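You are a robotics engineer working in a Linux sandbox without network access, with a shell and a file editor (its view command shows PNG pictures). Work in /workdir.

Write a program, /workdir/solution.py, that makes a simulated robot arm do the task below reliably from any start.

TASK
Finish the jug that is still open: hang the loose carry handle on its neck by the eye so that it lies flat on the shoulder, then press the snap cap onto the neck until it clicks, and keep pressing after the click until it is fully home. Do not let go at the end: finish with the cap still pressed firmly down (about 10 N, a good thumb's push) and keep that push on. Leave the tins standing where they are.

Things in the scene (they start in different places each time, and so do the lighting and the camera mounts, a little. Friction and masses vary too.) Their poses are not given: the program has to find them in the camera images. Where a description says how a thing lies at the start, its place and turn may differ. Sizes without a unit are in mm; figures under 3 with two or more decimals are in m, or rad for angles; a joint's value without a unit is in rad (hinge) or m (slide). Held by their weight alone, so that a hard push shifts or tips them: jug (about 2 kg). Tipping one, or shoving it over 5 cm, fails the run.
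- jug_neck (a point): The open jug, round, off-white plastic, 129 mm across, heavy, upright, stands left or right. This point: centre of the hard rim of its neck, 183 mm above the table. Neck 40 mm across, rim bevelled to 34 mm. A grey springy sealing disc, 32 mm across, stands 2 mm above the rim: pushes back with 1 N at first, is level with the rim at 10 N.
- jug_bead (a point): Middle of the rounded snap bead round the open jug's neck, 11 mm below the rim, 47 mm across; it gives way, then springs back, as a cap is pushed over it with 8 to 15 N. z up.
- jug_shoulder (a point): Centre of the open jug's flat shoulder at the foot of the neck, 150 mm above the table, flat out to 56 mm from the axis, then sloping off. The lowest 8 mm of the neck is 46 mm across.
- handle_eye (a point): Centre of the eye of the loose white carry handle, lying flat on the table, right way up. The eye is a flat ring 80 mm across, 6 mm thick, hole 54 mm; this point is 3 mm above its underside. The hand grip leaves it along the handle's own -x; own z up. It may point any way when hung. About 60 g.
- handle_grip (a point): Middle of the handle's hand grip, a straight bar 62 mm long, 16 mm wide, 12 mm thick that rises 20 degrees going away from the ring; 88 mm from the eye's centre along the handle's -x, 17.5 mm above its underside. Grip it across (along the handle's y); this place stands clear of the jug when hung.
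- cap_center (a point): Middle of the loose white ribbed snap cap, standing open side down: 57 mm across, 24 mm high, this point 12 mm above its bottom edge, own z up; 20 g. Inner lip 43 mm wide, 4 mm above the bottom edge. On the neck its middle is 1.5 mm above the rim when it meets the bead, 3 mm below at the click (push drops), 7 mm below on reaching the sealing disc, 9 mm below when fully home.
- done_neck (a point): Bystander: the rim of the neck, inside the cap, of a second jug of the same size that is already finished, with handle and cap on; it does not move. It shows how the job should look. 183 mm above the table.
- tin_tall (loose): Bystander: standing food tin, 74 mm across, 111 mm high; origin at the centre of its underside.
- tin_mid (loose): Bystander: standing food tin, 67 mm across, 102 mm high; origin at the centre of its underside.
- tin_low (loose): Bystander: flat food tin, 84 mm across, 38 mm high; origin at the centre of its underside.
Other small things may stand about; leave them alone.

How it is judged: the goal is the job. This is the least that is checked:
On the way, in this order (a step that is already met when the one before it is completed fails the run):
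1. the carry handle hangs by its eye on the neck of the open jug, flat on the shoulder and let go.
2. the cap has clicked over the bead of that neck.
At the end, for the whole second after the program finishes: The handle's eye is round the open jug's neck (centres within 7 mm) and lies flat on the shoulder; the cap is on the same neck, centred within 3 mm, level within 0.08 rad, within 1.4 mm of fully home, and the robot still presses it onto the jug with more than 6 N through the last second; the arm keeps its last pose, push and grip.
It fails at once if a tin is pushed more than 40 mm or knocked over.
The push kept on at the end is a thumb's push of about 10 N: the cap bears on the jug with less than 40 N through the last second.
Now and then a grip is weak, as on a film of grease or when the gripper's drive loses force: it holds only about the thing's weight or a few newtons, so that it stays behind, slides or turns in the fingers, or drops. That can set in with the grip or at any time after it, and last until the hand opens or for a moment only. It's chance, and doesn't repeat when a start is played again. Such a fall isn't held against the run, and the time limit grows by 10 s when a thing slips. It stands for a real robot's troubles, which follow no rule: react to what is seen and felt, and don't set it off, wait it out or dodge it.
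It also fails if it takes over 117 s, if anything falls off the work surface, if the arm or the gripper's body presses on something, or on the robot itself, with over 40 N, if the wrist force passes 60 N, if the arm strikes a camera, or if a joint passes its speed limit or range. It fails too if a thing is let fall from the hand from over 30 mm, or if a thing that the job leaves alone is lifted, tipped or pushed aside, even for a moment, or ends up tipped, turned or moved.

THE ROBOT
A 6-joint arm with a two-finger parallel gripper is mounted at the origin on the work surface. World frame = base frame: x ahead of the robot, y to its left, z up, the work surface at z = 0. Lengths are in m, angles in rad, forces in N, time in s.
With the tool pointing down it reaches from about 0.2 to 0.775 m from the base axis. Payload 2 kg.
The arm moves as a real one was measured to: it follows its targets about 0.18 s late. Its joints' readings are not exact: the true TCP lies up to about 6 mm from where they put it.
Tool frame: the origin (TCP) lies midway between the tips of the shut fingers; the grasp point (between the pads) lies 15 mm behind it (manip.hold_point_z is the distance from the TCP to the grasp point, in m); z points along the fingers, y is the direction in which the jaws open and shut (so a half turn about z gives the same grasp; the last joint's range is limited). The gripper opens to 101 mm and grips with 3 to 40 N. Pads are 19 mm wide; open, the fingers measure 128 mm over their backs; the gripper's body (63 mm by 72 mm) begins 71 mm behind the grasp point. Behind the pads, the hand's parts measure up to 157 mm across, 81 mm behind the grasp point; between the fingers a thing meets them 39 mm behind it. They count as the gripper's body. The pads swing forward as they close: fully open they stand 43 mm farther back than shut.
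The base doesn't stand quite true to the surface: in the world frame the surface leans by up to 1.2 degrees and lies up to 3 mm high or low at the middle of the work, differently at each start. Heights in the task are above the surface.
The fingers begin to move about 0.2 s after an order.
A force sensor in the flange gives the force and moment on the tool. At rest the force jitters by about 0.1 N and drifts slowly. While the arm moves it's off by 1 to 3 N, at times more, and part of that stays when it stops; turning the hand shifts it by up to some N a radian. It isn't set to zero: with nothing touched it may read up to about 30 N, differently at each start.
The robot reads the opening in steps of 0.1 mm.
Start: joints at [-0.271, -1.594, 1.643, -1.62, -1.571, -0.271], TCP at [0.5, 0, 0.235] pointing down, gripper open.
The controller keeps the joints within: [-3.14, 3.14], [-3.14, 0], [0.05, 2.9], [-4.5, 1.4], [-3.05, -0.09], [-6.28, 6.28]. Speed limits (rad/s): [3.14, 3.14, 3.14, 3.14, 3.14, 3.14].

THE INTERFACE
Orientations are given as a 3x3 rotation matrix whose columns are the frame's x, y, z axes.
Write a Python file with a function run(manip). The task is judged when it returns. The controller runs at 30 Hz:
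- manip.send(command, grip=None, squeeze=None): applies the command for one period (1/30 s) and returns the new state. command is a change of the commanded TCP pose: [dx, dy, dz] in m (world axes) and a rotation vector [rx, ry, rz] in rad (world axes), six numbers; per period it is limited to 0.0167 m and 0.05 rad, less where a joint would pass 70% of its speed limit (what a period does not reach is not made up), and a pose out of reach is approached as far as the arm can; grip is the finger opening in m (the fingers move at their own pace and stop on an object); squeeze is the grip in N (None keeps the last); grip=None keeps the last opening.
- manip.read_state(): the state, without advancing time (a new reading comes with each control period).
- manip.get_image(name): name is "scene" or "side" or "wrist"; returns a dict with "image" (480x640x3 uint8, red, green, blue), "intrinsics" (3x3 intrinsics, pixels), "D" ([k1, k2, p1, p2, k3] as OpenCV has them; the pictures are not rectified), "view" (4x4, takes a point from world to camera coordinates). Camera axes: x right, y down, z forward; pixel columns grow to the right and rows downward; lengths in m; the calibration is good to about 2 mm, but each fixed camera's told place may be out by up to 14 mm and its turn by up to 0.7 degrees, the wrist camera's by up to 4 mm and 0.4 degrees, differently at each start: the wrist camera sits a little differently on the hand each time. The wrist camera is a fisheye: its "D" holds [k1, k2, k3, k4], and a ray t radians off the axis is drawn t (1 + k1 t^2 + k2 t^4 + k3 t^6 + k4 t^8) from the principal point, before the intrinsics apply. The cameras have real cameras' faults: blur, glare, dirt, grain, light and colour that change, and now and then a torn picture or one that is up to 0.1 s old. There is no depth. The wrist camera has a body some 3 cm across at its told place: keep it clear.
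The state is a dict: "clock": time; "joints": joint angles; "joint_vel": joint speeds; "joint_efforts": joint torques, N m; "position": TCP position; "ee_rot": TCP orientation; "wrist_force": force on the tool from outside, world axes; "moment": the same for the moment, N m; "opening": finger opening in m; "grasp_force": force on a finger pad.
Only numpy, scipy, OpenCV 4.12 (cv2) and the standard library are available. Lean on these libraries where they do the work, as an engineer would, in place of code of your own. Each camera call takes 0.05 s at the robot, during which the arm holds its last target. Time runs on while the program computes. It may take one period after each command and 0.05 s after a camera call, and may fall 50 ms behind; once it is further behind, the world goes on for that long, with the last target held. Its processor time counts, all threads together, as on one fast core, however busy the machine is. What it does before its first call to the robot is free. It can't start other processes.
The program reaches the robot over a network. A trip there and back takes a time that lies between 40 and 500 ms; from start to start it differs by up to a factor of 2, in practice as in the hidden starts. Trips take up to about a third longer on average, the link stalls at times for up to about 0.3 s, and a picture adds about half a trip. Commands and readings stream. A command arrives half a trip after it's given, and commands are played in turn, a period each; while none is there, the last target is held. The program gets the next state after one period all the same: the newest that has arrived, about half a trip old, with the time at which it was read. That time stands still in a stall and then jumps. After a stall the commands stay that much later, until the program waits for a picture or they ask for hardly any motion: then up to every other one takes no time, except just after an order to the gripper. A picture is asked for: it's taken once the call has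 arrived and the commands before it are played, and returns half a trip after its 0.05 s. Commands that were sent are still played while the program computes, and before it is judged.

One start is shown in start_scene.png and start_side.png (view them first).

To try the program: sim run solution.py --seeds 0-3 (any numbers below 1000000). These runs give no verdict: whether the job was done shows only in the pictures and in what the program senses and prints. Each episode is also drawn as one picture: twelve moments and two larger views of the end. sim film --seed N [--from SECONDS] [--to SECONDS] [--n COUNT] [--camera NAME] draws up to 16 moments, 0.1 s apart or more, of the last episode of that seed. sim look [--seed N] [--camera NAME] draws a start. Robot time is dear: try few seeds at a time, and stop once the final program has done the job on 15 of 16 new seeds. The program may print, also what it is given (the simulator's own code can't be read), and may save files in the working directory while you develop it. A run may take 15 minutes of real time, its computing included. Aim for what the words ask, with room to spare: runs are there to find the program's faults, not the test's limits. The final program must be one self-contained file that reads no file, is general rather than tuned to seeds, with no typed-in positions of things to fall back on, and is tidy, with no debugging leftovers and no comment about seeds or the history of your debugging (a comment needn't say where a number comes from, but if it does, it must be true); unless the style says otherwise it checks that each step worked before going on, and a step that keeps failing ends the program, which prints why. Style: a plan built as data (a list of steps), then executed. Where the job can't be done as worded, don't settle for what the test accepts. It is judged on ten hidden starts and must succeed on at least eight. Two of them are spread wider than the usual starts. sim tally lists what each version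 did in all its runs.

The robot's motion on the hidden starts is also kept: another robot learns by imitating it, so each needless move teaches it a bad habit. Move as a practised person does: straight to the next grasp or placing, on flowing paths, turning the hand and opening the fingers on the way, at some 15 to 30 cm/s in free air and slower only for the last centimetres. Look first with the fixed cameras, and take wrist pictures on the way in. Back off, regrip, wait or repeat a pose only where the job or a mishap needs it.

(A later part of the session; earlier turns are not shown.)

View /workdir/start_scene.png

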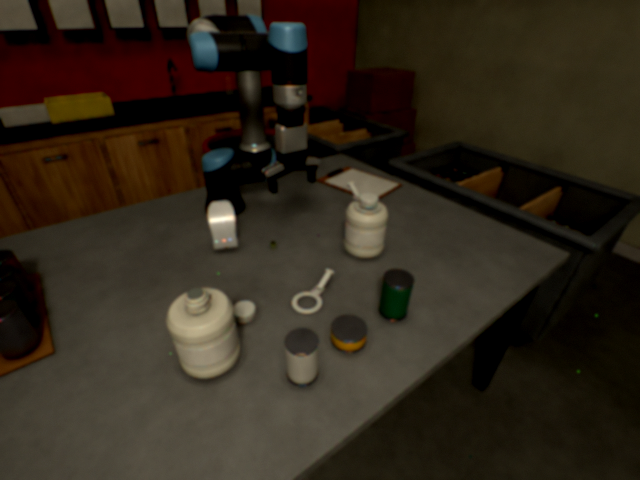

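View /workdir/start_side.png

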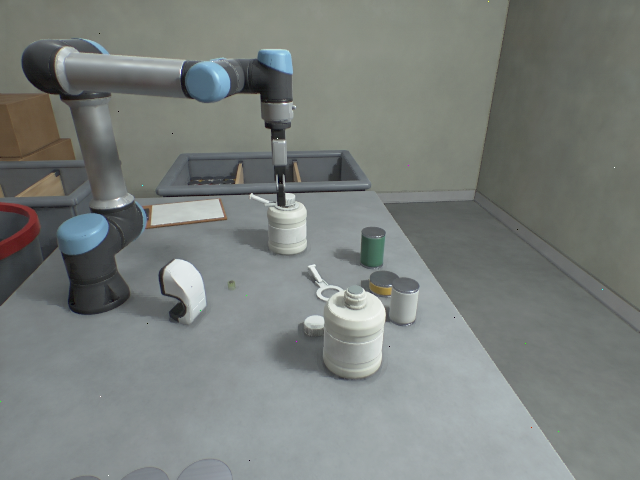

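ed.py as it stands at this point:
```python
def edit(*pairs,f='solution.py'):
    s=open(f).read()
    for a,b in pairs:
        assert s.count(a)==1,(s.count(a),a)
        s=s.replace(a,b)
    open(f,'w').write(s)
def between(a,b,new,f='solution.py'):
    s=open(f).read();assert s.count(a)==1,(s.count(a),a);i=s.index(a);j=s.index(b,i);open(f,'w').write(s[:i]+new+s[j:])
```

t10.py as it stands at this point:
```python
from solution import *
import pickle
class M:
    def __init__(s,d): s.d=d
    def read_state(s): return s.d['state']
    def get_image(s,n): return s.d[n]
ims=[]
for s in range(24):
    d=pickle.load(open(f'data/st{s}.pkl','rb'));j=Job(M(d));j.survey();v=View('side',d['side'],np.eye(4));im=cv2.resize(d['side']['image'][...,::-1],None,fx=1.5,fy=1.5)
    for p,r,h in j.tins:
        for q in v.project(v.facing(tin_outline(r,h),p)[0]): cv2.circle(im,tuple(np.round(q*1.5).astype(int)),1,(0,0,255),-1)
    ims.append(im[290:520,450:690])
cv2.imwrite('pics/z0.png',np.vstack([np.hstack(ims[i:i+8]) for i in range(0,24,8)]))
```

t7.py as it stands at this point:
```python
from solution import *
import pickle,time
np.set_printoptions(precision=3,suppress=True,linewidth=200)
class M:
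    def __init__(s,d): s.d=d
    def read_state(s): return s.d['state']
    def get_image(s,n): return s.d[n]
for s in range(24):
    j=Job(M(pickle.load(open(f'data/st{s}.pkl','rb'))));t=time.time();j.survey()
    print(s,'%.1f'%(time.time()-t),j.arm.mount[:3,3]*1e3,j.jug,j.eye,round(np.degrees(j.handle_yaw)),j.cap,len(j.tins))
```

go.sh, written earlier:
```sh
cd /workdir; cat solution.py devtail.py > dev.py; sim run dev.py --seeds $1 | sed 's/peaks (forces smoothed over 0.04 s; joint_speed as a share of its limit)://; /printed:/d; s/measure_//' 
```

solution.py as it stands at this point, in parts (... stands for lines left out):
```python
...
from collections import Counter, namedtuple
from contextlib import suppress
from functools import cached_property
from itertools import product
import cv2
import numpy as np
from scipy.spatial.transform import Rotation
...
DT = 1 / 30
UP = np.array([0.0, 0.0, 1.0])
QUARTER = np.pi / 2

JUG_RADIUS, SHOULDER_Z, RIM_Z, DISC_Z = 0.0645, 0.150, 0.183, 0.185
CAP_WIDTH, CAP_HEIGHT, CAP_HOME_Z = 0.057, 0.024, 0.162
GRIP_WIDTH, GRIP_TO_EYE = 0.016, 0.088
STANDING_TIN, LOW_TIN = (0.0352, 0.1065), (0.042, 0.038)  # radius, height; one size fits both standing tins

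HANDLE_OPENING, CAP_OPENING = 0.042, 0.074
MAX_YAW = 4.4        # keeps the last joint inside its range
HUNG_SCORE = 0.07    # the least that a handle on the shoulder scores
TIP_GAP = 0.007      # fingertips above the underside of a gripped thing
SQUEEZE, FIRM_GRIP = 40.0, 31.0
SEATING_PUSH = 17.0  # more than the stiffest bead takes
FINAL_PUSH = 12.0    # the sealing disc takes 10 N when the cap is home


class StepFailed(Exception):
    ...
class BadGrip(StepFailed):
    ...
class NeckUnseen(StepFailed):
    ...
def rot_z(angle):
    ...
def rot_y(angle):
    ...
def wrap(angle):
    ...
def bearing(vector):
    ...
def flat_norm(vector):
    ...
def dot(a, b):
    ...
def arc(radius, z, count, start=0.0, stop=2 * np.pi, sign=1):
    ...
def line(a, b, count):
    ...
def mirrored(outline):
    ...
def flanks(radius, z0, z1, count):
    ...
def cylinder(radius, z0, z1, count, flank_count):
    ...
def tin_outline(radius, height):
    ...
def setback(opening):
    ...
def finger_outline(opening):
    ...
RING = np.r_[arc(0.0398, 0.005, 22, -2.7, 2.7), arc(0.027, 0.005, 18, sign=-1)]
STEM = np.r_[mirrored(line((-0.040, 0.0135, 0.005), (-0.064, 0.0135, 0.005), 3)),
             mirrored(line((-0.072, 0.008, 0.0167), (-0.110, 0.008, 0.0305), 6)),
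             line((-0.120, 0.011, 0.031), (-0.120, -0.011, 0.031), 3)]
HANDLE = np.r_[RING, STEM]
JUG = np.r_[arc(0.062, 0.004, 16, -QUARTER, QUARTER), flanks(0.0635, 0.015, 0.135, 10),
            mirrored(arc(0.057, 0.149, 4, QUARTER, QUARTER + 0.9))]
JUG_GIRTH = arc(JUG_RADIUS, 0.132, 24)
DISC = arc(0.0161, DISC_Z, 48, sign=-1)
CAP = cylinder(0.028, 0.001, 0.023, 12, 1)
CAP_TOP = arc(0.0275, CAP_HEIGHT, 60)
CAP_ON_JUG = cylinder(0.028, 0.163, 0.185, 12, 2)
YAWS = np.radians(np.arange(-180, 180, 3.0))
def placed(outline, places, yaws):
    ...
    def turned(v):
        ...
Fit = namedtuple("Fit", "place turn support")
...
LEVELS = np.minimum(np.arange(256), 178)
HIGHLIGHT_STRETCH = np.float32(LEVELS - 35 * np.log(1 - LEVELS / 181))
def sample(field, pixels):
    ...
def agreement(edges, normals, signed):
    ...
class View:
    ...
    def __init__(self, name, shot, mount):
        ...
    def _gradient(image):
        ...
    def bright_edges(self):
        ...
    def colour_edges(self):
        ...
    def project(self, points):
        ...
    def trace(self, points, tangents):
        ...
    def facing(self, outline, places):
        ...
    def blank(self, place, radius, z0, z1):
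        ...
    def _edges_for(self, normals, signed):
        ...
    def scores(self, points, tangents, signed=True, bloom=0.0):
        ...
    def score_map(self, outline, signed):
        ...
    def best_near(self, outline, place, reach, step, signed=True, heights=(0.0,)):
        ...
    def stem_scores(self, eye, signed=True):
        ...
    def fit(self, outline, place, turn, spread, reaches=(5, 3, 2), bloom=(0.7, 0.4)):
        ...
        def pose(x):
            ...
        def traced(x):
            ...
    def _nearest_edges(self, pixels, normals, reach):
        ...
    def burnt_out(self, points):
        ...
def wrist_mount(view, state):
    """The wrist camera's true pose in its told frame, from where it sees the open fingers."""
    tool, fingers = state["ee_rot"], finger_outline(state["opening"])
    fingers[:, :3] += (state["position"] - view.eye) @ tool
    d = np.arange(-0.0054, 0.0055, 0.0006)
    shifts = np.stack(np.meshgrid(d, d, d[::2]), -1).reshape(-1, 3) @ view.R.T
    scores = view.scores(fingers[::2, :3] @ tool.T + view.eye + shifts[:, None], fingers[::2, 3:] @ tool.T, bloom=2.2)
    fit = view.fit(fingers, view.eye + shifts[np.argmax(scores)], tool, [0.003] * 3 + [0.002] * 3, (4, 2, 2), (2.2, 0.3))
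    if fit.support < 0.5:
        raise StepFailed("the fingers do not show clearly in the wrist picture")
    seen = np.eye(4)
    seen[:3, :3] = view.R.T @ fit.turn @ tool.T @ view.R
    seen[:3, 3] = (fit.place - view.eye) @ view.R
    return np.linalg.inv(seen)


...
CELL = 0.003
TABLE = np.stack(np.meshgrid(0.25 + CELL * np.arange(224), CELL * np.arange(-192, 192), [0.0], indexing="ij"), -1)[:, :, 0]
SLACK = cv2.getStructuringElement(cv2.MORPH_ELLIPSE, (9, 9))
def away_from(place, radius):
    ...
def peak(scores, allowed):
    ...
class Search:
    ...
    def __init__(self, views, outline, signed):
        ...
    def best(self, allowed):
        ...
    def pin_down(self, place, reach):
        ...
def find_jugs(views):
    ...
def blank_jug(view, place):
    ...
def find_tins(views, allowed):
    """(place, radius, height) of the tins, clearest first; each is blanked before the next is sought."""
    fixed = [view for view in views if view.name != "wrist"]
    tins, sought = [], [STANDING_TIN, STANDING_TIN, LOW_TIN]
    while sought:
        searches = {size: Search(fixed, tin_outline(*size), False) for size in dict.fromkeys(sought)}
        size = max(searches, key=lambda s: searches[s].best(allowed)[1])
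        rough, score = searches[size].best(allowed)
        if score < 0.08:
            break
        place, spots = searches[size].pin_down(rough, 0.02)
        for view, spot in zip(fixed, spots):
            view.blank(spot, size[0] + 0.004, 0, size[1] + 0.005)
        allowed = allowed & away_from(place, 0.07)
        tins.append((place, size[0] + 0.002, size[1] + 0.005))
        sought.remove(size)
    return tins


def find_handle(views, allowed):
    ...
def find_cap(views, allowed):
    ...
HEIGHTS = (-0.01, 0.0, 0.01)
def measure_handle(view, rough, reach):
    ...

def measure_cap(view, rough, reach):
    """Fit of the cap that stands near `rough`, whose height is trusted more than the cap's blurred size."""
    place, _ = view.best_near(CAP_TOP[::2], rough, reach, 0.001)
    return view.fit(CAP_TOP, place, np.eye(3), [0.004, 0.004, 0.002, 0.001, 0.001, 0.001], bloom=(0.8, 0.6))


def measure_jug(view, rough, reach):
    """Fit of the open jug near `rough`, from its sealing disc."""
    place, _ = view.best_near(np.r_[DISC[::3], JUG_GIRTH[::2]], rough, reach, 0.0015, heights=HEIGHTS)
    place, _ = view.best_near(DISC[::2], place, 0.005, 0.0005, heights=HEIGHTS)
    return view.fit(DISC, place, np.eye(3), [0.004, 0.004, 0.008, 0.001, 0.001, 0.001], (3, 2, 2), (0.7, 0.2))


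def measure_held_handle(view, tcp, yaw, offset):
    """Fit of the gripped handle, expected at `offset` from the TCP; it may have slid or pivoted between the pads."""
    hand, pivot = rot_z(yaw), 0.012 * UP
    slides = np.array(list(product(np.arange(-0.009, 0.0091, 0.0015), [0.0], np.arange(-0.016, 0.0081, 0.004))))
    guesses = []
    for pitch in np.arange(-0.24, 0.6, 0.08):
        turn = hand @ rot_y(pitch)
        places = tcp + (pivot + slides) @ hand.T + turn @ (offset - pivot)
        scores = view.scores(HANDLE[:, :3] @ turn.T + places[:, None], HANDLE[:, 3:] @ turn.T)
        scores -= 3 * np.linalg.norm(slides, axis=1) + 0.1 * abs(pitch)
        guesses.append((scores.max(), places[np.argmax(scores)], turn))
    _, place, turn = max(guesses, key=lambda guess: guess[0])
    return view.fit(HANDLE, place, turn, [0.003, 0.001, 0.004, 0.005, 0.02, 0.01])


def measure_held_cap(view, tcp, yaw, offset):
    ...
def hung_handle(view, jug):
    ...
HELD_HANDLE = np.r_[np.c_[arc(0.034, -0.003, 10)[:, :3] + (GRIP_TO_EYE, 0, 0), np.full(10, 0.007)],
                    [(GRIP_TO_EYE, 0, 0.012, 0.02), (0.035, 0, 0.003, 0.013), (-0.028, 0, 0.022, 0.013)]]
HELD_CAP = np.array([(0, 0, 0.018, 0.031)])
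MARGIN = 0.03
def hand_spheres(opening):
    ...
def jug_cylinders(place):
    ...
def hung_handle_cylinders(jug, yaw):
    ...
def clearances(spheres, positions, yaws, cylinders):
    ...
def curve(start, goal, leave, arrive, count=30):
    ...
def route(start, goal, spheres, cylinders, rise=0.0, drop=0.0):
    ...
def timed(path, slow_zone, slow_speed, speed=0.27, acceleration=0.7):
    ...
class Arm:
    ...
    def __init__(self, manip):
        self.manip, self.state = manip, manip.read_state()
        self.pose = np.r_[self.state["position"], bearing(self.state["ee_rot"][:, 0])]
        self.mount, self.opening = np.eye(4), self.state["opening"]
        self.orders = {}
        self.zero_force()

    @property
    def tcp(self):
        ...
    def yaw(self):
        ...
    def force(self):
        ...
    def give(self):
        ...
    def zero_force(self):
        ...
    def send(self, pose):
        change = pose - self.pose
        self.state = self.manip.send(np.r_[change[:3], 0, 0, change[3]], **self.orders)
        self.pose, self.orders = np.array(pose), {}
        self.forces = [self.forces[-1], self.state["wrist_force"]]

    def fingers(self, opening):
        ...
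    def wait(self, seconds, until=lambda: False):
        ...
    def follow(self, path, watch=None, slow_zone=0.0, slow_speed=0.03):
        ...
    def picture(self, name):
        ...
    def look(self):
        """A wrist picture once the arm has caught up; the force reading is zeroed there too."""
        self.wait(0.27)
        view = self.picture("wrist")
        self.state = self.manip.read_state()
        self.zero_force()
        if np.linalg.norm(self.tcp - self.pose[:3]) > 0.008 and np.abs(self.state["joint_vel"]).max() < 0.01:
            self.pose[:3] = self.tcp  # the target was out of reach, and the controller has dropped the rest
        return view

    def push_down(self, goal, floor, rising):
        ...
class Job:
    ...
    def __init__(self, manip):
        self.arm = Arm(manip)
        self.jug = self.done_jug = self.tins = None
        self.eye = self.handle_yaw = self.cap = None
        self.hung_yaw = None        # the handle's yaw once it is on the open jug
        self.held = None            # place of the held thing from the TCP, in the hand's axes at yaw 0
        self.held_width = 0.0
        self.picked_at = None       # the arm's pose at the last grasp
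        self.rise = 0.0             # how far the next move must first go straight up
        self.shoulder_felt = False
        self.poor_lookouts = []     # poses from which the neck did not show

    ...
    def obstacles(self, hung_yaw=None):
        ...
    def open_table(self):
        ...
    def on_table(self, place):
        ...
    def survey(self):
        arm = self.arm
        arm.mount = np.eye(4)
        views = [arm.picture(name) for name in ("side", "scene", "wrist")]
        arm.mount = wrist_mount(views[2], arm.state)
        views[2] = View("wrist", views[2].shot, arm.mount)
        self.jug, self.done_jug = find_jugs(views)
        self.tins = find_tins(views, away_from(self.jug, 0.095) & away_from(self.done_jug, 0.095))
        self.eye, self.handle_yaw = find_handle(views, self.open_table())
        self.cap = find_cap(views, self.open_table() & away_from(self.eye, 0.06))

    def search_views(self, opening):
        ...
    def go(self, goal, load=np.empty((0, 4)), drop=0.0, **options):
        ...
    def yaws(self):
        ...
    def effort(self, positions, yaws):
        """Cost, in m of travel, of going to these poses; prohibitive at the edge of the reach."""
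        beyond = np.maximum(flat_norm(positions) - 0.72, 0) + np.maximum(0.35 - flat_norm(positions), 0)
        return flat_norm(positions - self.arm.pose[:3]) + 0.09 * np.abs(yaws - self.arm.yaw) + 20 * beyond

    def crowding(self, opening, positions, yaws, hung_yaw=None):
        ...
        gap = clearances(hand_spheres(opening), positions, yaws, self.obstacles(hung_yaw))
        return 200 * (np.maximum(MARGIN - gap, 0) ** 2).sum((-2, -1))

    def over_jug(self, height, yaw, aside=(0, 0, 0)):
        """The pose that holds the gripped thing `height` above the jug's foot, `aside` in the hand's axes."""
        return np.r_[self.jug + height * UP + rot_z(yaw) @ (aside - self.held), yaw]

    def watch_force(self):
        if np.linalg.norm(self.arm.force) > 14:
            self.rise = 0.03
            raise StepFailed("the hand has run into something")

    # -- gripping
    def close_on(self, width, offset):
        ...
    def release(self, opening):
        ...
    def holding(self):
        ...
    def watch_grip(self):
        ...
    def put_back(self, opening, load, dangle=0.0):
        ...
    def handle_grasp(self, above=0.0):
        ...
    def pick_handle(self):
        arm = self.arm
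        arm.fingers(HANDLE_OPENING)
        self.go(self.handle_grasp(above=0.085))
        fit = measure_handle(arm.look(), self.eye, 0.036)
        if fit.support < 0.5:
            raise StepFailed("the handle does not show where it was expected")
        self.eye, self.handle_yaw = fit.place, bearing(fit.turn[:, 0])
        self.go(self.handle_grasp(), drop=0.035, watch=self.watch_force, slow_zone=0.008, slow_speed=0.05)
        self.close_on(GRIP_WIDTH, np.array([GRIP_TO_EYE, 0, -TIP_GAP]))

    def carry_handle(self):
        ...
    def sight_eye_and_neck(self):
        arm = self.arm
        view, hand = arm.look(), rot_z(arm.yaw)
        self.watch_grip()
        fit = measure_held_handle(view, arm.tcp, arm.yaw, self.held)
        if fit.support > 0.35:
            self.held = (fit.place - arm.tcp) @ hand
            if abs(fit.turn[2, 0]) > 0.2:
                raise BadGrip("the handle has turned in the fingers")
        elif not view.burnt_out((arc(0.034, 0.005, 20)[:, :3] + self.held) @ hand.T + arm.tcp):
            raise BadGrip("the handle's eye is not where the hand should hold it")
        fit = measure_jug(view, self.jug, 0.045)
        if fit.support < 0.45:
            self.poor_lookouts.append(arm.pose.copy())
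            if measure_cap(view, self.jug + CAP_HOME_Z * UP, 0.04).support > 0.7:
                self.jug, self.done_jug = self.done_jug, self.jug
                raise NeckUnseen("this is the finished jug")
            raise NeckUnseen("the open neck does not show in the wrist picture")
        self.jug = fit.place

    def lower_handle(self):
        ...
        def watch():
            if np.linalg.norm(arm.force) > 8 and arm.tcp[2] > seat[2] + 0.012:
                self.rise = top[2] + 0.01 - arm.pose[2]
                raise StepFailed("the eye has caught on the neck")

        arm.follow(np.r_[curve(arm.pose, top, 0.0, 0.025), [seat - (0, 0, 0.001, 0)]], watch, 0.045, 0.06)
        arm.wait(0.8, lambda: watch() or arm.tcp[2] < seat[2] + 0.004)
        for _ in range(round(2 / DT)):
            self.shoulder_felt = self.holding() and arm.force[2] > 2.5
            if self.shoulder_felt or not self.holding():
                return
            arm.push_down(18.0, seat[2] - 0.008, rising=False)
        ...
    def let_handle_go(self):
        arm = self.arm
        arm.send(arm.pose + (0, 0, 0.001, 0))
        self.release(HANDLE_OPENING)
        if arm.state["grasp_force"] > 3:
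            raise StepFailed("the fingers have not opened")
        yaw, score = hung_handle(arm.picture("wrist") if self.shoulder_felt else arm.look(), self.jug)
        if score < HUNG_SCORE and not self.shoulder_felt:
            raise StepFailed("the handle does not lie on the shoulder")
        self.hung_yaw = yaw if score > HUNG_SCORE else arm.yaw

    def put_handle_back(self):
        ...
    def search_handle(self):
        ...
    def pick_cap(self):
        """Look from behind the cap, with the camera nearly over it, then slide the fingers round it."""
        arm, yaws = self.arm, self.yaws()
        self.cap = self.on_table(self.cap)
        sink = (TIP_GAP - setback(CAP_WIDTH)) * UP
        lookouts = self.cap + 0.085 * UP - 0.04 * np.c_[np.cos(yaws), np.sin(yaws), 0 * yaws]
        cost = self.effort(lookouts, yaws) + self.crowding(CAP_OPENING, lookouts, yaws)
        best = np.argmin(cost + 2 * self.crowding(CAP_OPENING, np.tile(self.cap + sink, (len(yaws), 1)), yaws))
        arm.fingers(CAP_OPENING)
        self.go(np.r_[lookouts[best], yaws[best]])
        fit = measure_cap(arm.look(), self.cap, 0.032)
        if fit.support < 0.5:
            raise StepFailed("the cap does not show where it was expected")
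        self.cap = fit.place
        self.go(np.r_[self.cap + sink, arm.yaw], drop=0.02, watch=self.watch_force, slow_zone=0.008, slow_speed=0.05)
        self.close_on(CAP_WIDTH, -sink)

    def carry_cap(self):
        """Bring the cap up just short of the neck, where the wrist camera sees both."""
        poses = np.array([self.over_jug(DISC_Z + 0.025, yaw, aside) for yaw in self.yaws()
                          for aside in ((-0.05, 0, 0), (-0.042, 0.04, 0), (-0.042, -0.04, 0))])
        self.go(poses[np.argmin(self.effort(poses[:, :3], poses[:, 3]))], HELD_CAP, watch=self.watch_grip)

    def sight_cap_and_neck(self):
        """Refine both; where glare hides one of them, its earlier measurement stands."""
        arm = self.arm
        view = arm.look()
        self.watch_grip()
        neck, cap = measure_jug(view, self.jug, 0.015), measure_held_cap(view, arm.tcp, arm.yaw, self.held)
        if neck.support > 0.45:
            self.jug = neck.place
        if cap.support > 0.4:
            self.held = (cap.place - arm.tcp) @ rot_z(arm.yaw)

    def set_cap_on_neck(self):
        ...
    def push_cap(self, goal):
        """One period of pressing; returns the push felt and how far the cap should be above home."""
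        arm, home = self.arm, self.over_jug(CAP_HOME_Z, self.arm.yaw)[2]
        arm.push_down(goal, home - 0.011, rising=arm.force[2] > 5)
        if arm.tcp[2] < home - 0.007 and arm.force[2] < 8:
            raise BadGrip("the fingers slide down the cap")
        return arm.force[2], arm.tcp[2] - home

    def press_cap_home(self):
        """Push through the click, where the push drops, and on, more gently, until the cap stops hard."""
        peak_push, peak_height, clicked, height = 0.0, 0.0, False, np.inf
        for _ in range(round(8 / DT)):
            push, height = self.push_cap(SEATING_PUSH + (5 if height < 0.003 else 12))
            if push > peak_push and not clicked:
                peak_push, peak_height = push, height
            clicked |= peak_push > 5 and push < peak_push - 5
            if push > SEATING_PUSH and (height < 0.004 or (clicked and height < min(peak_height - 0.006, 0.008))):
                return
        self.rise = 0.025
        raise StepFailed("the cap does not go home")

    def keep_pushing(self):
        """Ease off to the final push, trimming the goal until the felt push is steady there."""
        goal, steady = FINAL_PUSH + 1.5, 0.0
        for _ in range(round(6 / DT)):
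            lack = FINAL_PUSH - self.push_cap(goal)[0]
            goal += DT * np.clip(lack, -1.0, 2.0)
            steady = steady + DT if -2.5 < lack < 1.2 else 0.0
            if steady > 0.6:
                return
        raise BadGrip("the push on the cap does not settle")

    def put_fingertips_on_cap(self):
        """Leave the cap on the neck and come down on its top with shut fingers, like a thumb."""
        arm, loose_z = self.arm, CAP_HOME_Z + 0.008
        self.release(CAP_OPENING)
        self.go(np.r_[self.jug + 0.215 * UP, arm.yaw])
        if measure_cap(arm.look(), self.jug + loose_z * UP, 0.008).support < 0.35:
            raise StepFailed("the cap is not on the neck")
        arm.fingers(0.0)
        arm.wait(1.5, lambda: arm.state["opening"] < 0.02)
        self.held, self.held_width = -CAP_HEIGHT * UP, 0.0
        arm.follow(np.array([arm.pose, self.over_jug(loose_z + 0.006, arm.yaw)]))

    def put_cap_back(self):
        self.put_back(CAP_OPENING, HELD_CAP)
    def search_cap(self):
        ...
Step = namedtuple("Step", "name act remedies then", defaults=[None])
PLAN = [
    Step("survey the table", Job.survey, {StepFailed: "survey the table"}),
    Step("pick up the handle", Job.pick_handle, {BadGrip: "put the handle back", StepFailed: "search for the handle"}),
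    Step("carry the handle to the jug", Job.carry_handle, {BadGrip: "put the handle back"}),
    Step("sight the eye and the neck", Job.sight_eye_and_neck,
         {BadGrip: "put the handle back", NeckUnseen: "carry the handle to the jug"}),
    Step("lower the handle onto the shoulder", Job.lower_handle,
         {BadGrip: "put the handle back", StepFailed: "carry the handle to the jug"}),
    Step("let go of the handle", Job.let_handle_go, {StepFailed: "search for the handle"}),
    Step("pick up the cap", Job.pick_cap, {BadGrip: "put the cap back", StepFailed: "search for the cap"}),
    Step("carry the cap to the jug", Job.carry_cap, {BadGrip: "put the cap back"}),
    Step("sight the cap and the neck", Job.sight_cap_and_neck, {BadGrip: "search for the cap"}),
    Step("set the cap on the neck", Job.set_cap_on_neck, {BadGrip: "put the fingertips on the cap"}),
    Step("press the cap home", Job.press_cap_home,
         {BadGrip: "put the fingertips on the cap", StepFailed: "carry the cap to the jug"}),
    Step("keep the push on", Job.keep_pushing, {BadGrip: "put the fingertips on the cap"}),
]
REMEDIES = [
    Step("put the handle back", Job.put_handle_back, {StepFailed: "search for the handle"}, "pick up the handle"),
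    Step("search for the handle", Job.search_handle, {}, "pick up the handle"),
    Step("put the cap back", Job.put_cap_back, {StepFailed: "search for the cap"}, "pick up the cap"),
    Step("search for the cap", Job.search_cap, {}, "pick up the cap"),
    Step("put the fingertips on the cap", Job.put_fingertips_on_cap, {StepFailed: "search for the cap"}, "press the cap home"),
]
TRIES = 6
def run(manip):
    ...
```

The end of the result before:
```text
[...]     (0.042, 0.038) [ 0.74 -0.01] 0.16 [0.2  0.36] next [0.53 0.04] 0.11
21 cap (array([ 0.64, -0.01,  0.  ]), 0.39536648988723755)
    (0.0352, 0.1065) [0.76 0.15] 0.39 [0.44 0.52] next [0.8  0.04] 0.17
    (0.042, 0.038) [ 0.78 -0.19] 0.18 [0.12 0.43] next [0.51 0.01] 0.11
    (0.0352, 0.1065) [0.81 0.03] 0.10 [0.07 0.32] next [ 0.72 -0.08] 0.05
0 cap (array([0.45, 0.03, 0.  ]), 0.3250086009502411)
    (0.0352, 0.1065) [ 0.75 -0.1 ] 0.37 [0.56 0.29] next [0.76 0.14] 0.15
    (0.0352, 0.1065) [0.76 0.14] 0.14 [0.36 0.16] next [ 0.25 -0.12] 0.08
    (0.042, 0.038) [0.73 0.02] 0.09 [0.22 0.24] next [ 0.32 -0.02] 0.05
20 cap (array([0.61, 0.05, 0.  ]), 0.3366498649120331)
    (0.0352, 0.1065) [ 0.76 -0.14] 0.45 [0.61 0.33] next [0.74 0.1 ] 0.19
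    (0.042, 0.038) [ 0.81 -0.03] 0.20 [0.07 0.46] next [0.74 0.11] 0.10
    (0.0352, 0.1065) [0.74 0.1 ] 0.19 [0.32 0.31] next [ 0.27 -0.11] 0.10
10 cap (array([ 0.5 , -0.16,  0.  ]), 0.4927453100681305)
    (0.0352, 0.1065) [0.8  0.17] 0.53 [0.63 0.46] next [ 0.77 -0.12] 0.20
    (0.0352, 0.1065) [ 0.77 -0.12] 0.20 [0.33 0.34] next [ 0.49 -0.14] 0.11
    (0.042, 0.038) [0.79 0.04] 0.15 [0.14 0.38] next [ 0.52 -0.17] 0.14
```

```bash
cd /workdir; python3 - <<'E'
from ed import *
edit(("""        size = max(searches, key=lambda s: searches[s].best(allowed)[1])
        rough, score = searches[size].best(allowed)
""","""        found = {size: search.best(allowed & (2 * search.fused > cap_like)) for size, search in searches.items()}
        size = max(found, key=lambda s: found[s][1])
        rough, score = found[size]
"""),
("""    tins, sought = [], [STANDING""","""    cap_like = cv2.dilate(Search(views, CAP, True).fused, SLACK)
    tins, sought = [], [STANDING"""),
("""        self.tins = find_tins(views, away_from(self.jug, 0.095) & away_from(self.done_jug, 0.095))
        self.eye, self.handle_yaw = find_handle(views, self.open_table())
        self.cap = find_cap(views, self.open_table() & away_from(self.eye, 0.06))
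""","""        self.tins = []
        self.eye, self.handle_yaw = find_handle(views, self.open_table())
        off_handle = away_from(self.eye, 0.06) & away_from(self.eye - 0.08 * rot_z(self.handle_yaw)[:, 0], 0.04)
        self.tins = find_tins(views, self.open_table() & off_handle & away_from(np.zeros(3), NEAR_REACH))
        self.cap = find_cap(views, self.open_table() & off_handle)
"""),
("flat_norm(positions) - 0.72, 0) + np.maximum(0.35 - flat","flat_norm(positions) - FAR_REACH, 0) + np.maximum(NEAR_REACH - flat"),
("MAX_YAW = 4.4 ","NEAR_REACH, FAR_REACH = 0.35, 0.72  # where the arm works comfortably\nMAX_YAW = 4.4 "),
("> 0.008 and np.abs(self.state[\"joint_vel\"]).max() < 0.01:","> 0.002 and np.abs(self.state[\"joint_vel\"]).max() < 0.015:"),
# weakest grip
("""        self.forces = [self.forces[-1], self.state["wrist_force"]]
""","""        self.forces = [self.forces[-1], self.state["wrist_force"]]
        self.weakest_grip = min(self.weakest_grip, self.state["grasp_force"])
"""),
("""        self.orders = {}
        self.zero_force()
""","""        self.orders = {}
        self.weakest_grip = 0.0  # since the last look
        self.zero_force()
"""),
("""        self.zero_force()
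        if np""","""        self.weakest_grip = self.state["grasp_force"]
        self.zero_force()
        if np"""),
# sight helper
("""    def watch_force(self):""",'''    def sight(self, *measures):
        """The view and a fit for each measure; a picture that fits poorly may be torn and is taken again once."""
        tries = []
        for _ in range(2):
            view = self.arm.look()
            fits = [measure(view) for measure in measures]
            tries.append((min(fit.support for fit in fits), view, *fits))
            if tries[-1][0] >= SUPPORT:
                break
        return max(tries, key=lambda one: one[0])[1:]

    def watch_force(self):'''),
("HUNG_SCORE = 0.07 ","SUPPORT = 0.45       # the share of an outline that must fit for a thing to count as seen\nHUNG_SCORE = 0.07 "),
("""        fit = measure_handle(arm.look(), self.eye, 0.036)
        if fit.support < 0.5:""","""        _, fit = self.sight(lambda view: measure_handle(view, self.eye, 0.039))
        if fit.support < SUPPORT:"""),
("""        fit = measure_cap(arm.look(), self.cap, 0.032)
        if fit.support < 0.5:""","""        _, fit = self.sight(lambda view: measure_cap(view, self.cap, 0.045))
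        if fit.support < SUPPORT:"""),
("""        view, hand = arm.look(), rot_z(arm.yaw)
        self.watch_grip()
        fit = measure_held_handle(view, arm.tcp, arm.yaw, self.held)
""","""        view, neck = self.sight(lambda view: measure_jug(view, self.jug, 0.045, 0.008))
        self.watch_grip()
        hand, fit = rot_z(arm.yaw), measure_held_handle(view, arm.tcp, arm.yaw, self.held)
"""),
("        if fit.support > 0.35:\n            self.held","        if fit.support > 0.33:  # the far side of the ring is out of the picture\n            self.held"),
("""        fit = measure_jug(view, self.jug, 0.045)
        if fit.support < 0.45:""","""        if neck.support < SUPPORT:"""),
("""wrist picture")
        self.jug = fit.place""","""wrist picture")
        self.jug = neck.place"""),
("""        view = arm.look()
        self.watch_grip()
        neck, cap = measure_jug(view, self.jug, 0.015), measure_held_cap(view, arm.tcp, arm.yaw, self.held)
        if neck.support > 0.45:""","""        view, neck = self.sight(lambda view: measure_jug(view, self.jug, 0.015, self.jug_height_spread))
        self.watch_grip()
        cap = measure_held_cap(view, arm.tcp, arm.yaw, self.held)
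        if neck.support >= SUPPORT:"""),
("""((-0.05, 0, 0), (-0.042, 0.04, 0), (-0.042, -0.04, 0))""","""((-0.05, 0, 0), (-0.042, 0.04, 0), (-0.042, -0.04, 0), (-0.02, 0.06, 0), (-0.02, -0.06, 0))"""),
("        self.shoulder_felt = False\n","        self.shoulder_felt = False\n        self.jug_height_spread = 0.008\n"),
("""            if self.shoulder_felt or not self.holding():
                return
""","""            if self.shoulder_felt and arm.weakest_grip > FIRM_GRIP and abs(self.held[2] + TIP_GAP) < 0.003:
                self.jug = self.jug + (arm.tcp[2] + 0.001 - seat[2]) * UP  # touch tells the height better than sight
                self.jug_height_spread = 0.0015
            if self.shoulder_felt or not self.holding():
                return
"""),
("""        yaw, score = hung_handle(arm.picture("wrist") if self.shoulder_felt else arm.look(), self.jug)
""","""        view = arm.picture("wrist") if self.shoulder_felt else arm.look()
        neck = measure_jug(view, self.jug, 0.006, self.jug_height_spread)
        if neck.support >= SUPPORT:
            self.jug = neck.place
        yaw, score = hung_handle(view, self.jug)
"""),
)
between("def measure_jug(","def measure_held_handle",'''def measure_jug(view, rough, reach, height_spread):
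    """Fit of the open jug near `rough`, from its sealing disc."""
    heights = np.array([-1.2, 0.0, 1.2]) * height_spread
    place, _ = view.best_near(np.r_[DISC[::3], JUG_GIRTH[::2]], rough, reach, 0.0015, heights=heights)
    place, _ = view.best_near(DISC[::2], place, 0.005, 0.0005, heights=heights / 2)
    place = place + (view.eye - place - DISC_Z * UP) * (rough[2] - place[2]) / (view.eye[2] - place[2] - DISC_Z) * (height_spread < 0.003)
    return view.fit(DISC, place, np.eye(3), [0.004, 0.004, height_spread, 0.001, 0.001, 0.001], (3, 2, 2), (0.7, 0.4))


''')
between("def measure_jug(","def measure_held_handle",'''def measure_jug(view, rough, reach, height_known):
    """Fit of the open jug near `rough`, from its sealing disc."""
    heights, spread = ((0.0,), 0.001) if height_known else (HEIGHTS, 0.008)
    place, _ = view.best_near(np.r_[DISC[::3], JUG_GIRTH[::2]], rough, reach, 0.0015, heights=heights)
    place, _ = view.best_near(DISC[::2], place, 0.005, 0.0005, heights=heights)
    return view.fit(DISC, place, np.eye(3), [0.004, 0.004, spread, 0.001, 0.001, 0.001], (3, 2, 2), (0.7, 0.4))


''')
s=open('solution.py').read()
s=s.replace("self.jug_height_spread = 0.008","self.jug_height_known = False").replace("self.jug_height_spread = 0.0015","self.jug_height_known = True").replace("self.jug_height_spread","self.jug_height_known").replace("self.jug, 0.045, 0.008)","self.jug, 0.045, False)")
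open('solution.py','w').write(s)
between("    def press_cap_home(self):","    def put_fingertips_on_cap",'''    def press_cap_home(self):
        """Push through the click, where the push drops, and on, more gently, until the cap stops hard."""
        peak_push, peak_height, clicked, height, stuck = 0.0, 0.0, False, np.inf, 0.0
        for _ in range(round(10 / DT)):
            near_home = height < 0.003 or (clicked and height < peak_height - 0.005)
            push, height = self.push_cap(SEATING_PUSH + (5 if near_home else 12))
            if push > peak_push and not clicked:
                peak_push, peak_height = push, height
            clicked |= peak_push > 5 and push < peak_push - 5
            if push > SEATING_PUSH:
                if height < 0.004 or (clicked and height < min(peak_height - 0.006, 0.009)):
                    return
                stuck += DT
            if stuck > 1.5:
                break
        if self.arm.weakest_grip < FIRM_GRIP:
            raise BadGrip("the cap is not where the hand should hold it")
        self.rise = 0.025
        raise StepFailed("the cap does not go home")

    def keep_pushing(self):
        """Ease off to the final push, trimming the goal until the felt push is steady there."""
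        goal, steady = FINAL_PUSH + 1.5, 0.0
        for _ in range(round(6 / DT)):
            lack = FINAL_PUSH - self.push_cap(goal)[0]
            goal += DT * np.clip(lack, -1.0, 2.0)
            secure = self.held_width == 0 or self.arm.state["grasp_force"] > FIRM_GRIP
            steady = steady + DT if secure and -2.5 < lack < 1.2 else 0.0
            if steady > 0.6:
                return
        raise BadGrip("the push on the cap does not settle")

''')
E
python3 t10.py; python3 t7.py | cut -c1-7,30-; bash go.sh 18-23 | grep -v drawn
```

View /workdir/pics/z0.png

```text
0 1.4 [[0.454 0.365 0.002] [0.517 0.201 0.   ] -180 [0.457 0.03  0.   ] 3
1 1.5 [[ 0.58  -0.383 -0.001] [ 0.575 -0.177 -0.001] 33 [0.604 0.019 0.004] 3
2 1.8 [[0.539 0.361 0.005] [ 0.557 -0.064  0.005] 30 [0.631 0.046 0.005] 3
3 1.4 [.535 -0.215 -0.003] [ 0.452  0.177 -0.003] 84 [0.64  0.012 0.   ] 3
4 1.4 [[0.517 0.407 0.003] [ 0.585 -0.118  0.006] -105 [0.617 0.164 0.004] 3
5 1.4 [[ 0.489 -0.297  0.   ] [0.615 0.012 0.003] -132 [ 0.544 -0.117  0.002] 3
6 1.4 [[0.485 0.373 0.005] [ 0.542 -0.005  0.005] -60 [0.628 0.146 0.005] 3
7 1.7 [.435 -0.329  0.001] [ 0.483 -0.005  0.003] 96 [ 0.623 -0.185  0.006] 3
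8 1.6 [[ 0.413  0.418 -0.003] [ 0.487  0.15  -0.002] 126 [ 0.667 -0.177 -0.   ] 3
9 1.6 [[ 0.667 -0.211  0.004] [ 0.418 -0.13   0.004] 135 [0.474 0.016 0.004] 2
10 1.5  [0.561 0.197 0.006] [ 0.489 -0.165  0.008] -48 [0.685 0.197 0.003] 3
11 2.1  [0.589 0.213 0.004] [ 0.415 -0.105  0.002] -96 [0.507 0.038 0.001] 3
12 2.0 0.617 -0.242  0.001] [ 0.583 -0.018 -0.003] 132 [ 0.507 -0.172  0.003] 3
13 1.6  [ 0.526 -0.355  0.005] [ 0.49  -0.005  0.003] 138 [ 0.562 -0.168  0.005] 3
14 1.6  [ 0.631 -0.235  0.002] [ 0.479  0.115 -0.002] -108 [ 0.673 -0.109  0.005] 3
15 1.4 .526 0.286 0.001] [ 0.466 -0.183 -0.002] -174 [ 0.695  0.111 -0.   ] 3
16 1.8  [ 0.452 -0.261  0.002] [ 0.632  0.182 -0.003] 138 [ 0.543 -0.031  0.001] 3
17 2.1 .591 0.333 0.001] [0.495 0.061 0.   ] -153 [ 0.689 -0.093  0.001] 3
18 2.2  [ 0.481 -0.36   0.005] [ 0.572 -0.02   0.003] -111 [0.448 0.143 0.001] 3
19 2.2  [ 0.517 -0.27   0.004] [0.499 0.033 0.003] 132 [0.66  0.087 0.001] 3
20 2.2 0.562 -0.264  0.002] [ 0.598  0.051 -0.001] 72 [ 0.652 -0.161  0.006] 3
21 2.2 .547 0.374 0.002] [0.498 0.015 0.001] 63 [ 0.649 -0.023  0.007] 3
22 2.1  [ 0.639 -0.224  0.007] [ 0.472 -0.233  0.005] -126 [0.588 0.123 0.006] 3
23 2.1  [0.621 0.283 0.   ] [ 0.503 -0.188  0.004] -30 [ 0.475  0.197 -0.002] 3
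seed 18: ran (30.19 s, 1.36 s of it while the program computed)
   {'wrist_N': 26.08, 'joint_speed': 0.42}
    0.0 pick_handle
        #3 handle [ 0.5689 -0.0241  0.005 ] d [-2.8 -4.   2. ] pitch 0.00 sup 0.84
        #4 jug [ 0.4755 -0.365   0.0018] d [-5.5 -5.5 -2.7] pitch -0.00 sup 1.00
        #4 held_handle [ 0.4023 -0.3397  0.2195] d [87.1 -0.5 -7. ] pitch -0.00 sup 0.56
        #5 jug [ 0.4761 -0.3648  0.0033] d [ 0.6  0.2 -0.1] pitch -0.00 sup 0.88
        #5 hung 0.14 dyaw 0.02 felt True seat err -1.4
    12.2 pick_cap
        #6 cap [0.4529 0.1343 0.0054] d [ 5.1 -8.9  0.2] pitch -0.00 sup 0.98
        #7 jug [ 0.4751 -0.3653  0.0034] d [-1.1 -0.4  0.1] pitch -0.00 sup 1.00
        #7 held_cap [ 0.4539 -0.3104  0.2114] d [-0.1 -1.   1.1] pitch 0.00 sup 0.60
    21.7 press_cap_home
    Done: the cap is home and held down with 13 N.
      after: Fz 12.0..12.6 lat 0.8 tcp-jug [  0.5  -0.6 161.6] held [-0.0001 -0.001   0.0011] log 89213
seed 19: ran (28.98 s, 1.19 s of it while the program computed)
   {'wrist_N': 24.84, 'joint_speed': 0.41}
    0.0 pick_handle
        #3 handle [0.4964 0.0334 0.0012] d [-2.3  0.5 -1.9] pitch 0.00 sup 0.85
        #4 jug [ 0.5126 -0.2699  0.0057] d [-4.8 -0.1  2.1] pitch 0.00 sup 0.73
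        #4 held_handle [ 0.5055 -0.1891  0.2193] d [88.1 -0.6 -6.1] pitch 0.02 sup 0.49
        #5 jug [ 0.5133 -0.2715  0.0018] d [ 0.6 -1.6 -0.2] pitch -0.00 sup 0.83
        #5 hung 0.12 dyaw 0.00 felt True seat err -1.7
    11.8 pick_cap
        #6 cap [0.6573 0.0841 0.0022] d [-3.  -2.9  0.9] pitch -0.00 sup 0.92
        #7 jug [ 0.5147 -0.2706  0.0019] d [1.4 0.8 0. ] pitch 0.00 sup 1.00
        #7 held_cap [ 0.5708 -0.2975  0.212 ] d [0.1 0.1 3.2] pitch -0.00 sup 0.78
    20.7 press_cap_home
    Done: the cap is home and held down with 12 N.
      after: Fz 11.7..12.4 lat 0.8 tcp-jug [ -0.3  -0.9 154.3] held [0.0001 0.0001 0.0032] log 67517
seed 20: ran (28.77 s, 1.52 s of it while the program computed)
   {'wrist_N': 26.24, 'joint_speed': 0.36}
    0.0 pick_handle
        #3 handle [0.5972 0.0496 0.002 ] d [-0.9 -1.3  2.8] pitch -0.00 sup 0.89
        #4 jug [ 0.5573 -0.26    0.0053] d [-4.7  4.3  3. ] pitch -0.00 sup 0.98
        #4 held_handle [ 0.4899 -0.2271  0.2194] d [88.9  0.1 -4.9] pitch -0.10 sup 0.46
        #5 jug [ 0.5575 -0.2597  0.007 ] d [ 0.2  0.3 -1.5] pitch -0.00 sup 0.94
        #5 hung 0.11 dyaw 0.00 felt True seat err -1.4
    11.6 pick_cap
        #6 cap [ 0.6512 -0.1571  0.006 ] d [-1.3  4.   1. ] pitch -0.00 sup 0.93
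        #7 jug [ 0.5577 -0.2603  0.0073] d [ 0.3 -0.6  0.3] pitch 0.00 sup 0.98
        #7 held_cap [ 0.5884 -0.3145  0.2149] d [0.  0.2 1. ] pitch 0.00 sup 0.72
    19.8 press_cap_home
    Done: the cap is home and held down with 12 N.
      after: Fz 11.8..12.3 lat 1.0 tcp-jug [ -0.2  -0.4 158.3] held [0.     0.0002 0.001 ] log 178189
seed 21: ran (29.27 s, 1.98 s of it while the program computed)
   {'wrist_N': 25.44, 'joint_speed': 0.39}
    0.0 pick_handle
        #3 handle [0.4983 0.0158 0.0055] d [0.5 0.4 4.7] pitch -0.00 sup 0.89
        #4 jug [0.5553 0.369  0.0032] d [ 8.1 -4.4  1.9] pitch 0.00 sup 0.96
        #4 held_handle [0.6236 0.3465 0.2174] d [88.  -0.1 -5.9] pitch -0.00 sup 0.46
        #5 jug [0.5544 0.3699 0.0041] d [-0.9  0.9 -0.4] pitch 0.00 sup 0.94
        #5 hung 0.10 dyaw -0.04 felt True seat err -1.0
    12.0 pick_cap
        #6 cap [ 0.6493 -0.0231  0.0053] d [ 0.1 -0.2  0. ] pitch 0.00 sup 0.95
        #7 jug [0.5556 0.3696 0.004 ] d [ 1.2 -0.2 -0. ] pitch -0.00 sup 1.00
        #7 held_cap [0.5706 0.3137 0.2121] d [-0.  -0.6  1.1] pitch -0.00 sup 0.50
    20.8 press_cap_home
    Done: the cap is home and held down with 12 N.
      after: Fz 12.0..12.5 lat 1.0 tcp-jug [ -0.3   0.4 159.3] held [-0.     -0.0006  0.0011] log 102449
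seed 22: ran (32.26 s, 1.48 s of it while the program computed)
   {'wrist_N': 25.64, 'joint_speed': 0.34}
    0.0 pick_handle
        #3 handle [ 0.4716 -0.2342  0.0047] d [-0.8 -0.8  0.2] pitch 0.00 sup 0.79
    Could not carry the handle to the jug: the grip is weak. Next: put the handle back.
    7.0 put_handle_back
    7.9 pick_handle
        #4 handle [ 0.4732 -0.2333  0.0053] d [1.6 0.9 0.5] pitch 0.00 sup 0.77
        #5 jug [ 0.6413 -0.2215  0.0044] d [ 2.5  2.3 -2.2] pitch -0.00 sup 1.00
        #5 held_handle [ 0.56   -0.2423  0.2208] d [87.1 -0.1 -7.7] pitch 0.01 sup 0.62
        #6 jug [ 0.642  -0.2215  0.0056] d [ 0.7 -0.   0.1] pitch -0.00 sup 0.94
        #6 hung 0.14 dyaw 0.01 felt True seat err -1.7
    15.7 pick_cap
        #7 cap [0.5901 0.1243 0.0045] d [ 2.6  1.6 -0.9] pitch 0.00 sup 0.93
        #8 jug [ 0.6433 -0.2205  0.0055] d [ 1.3  1.1 -0.1] pitch -0.00 sup 0.90
        #8 held_cap [ 0.6164 -0.1629  0.2139] d [-0.   0.7  1.3] pitch 0.00 sup 0.68
    24.5 press_cap_home
    Done: the cap is home and held down with 12 N.
      after: Fz 12.0..12.4 lat 1.3 tcp-jug [  0.3  -0.8 160.8] held [-0.      0.0007  0.0013] log 69178
seed 23: ran (25.2 s, 1.1 s of it while the program computed)
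   {'wrist_N': 25.65, 'joint_speed': 0.28}
    0.0 pick_handle
        #3 handle [ 0.5004 -0.186   0.0077] d [-2.5  2.5  3.3] pitch 0.00 sup 0.92
        #4 jug [0.6217 0.2833 0.0028] d [0.4 0.1 2.3] pitch -0.00 sup 0.90
        #4 held_handle [0.5931 0.2043 0.2131] d [89.2 -2.1 -9.1] pitch -0.00 sup 0.61
        #5 jug [0.6223 0.283  0.0039] d [ 0.6 -0.3 -0.1] pitch 0.00 sup 0.88
        #5 hung 0.07 dyaw 2.86 felt True seat err -1.4
    10.9 pick_cap
        #6 cap [0.4808 0.1912 0.0073] d [ 5.9 -5.8  2.3] pitch 0.00 sup 0.95
        #7 jug [0.6212 0.2827 0.0038] d [-1.1 -0.4 -0.1] pitch -0.00 sup 0.94
        #7 held_cap [0.5753 0.2396 0.2109] d [-0.1 -0.6 -0. ] pitch 0.00 sup 0.63
    18.0 press_cap_home
    Done: the cap is home and held down with 13 N.
      after: Fz 12.2..12.9 lat 1.4 tcp-jug [  0.8   0.3 164.5] held [-0.0001 -0.0006 -0.    ] log 217733
6 run
```

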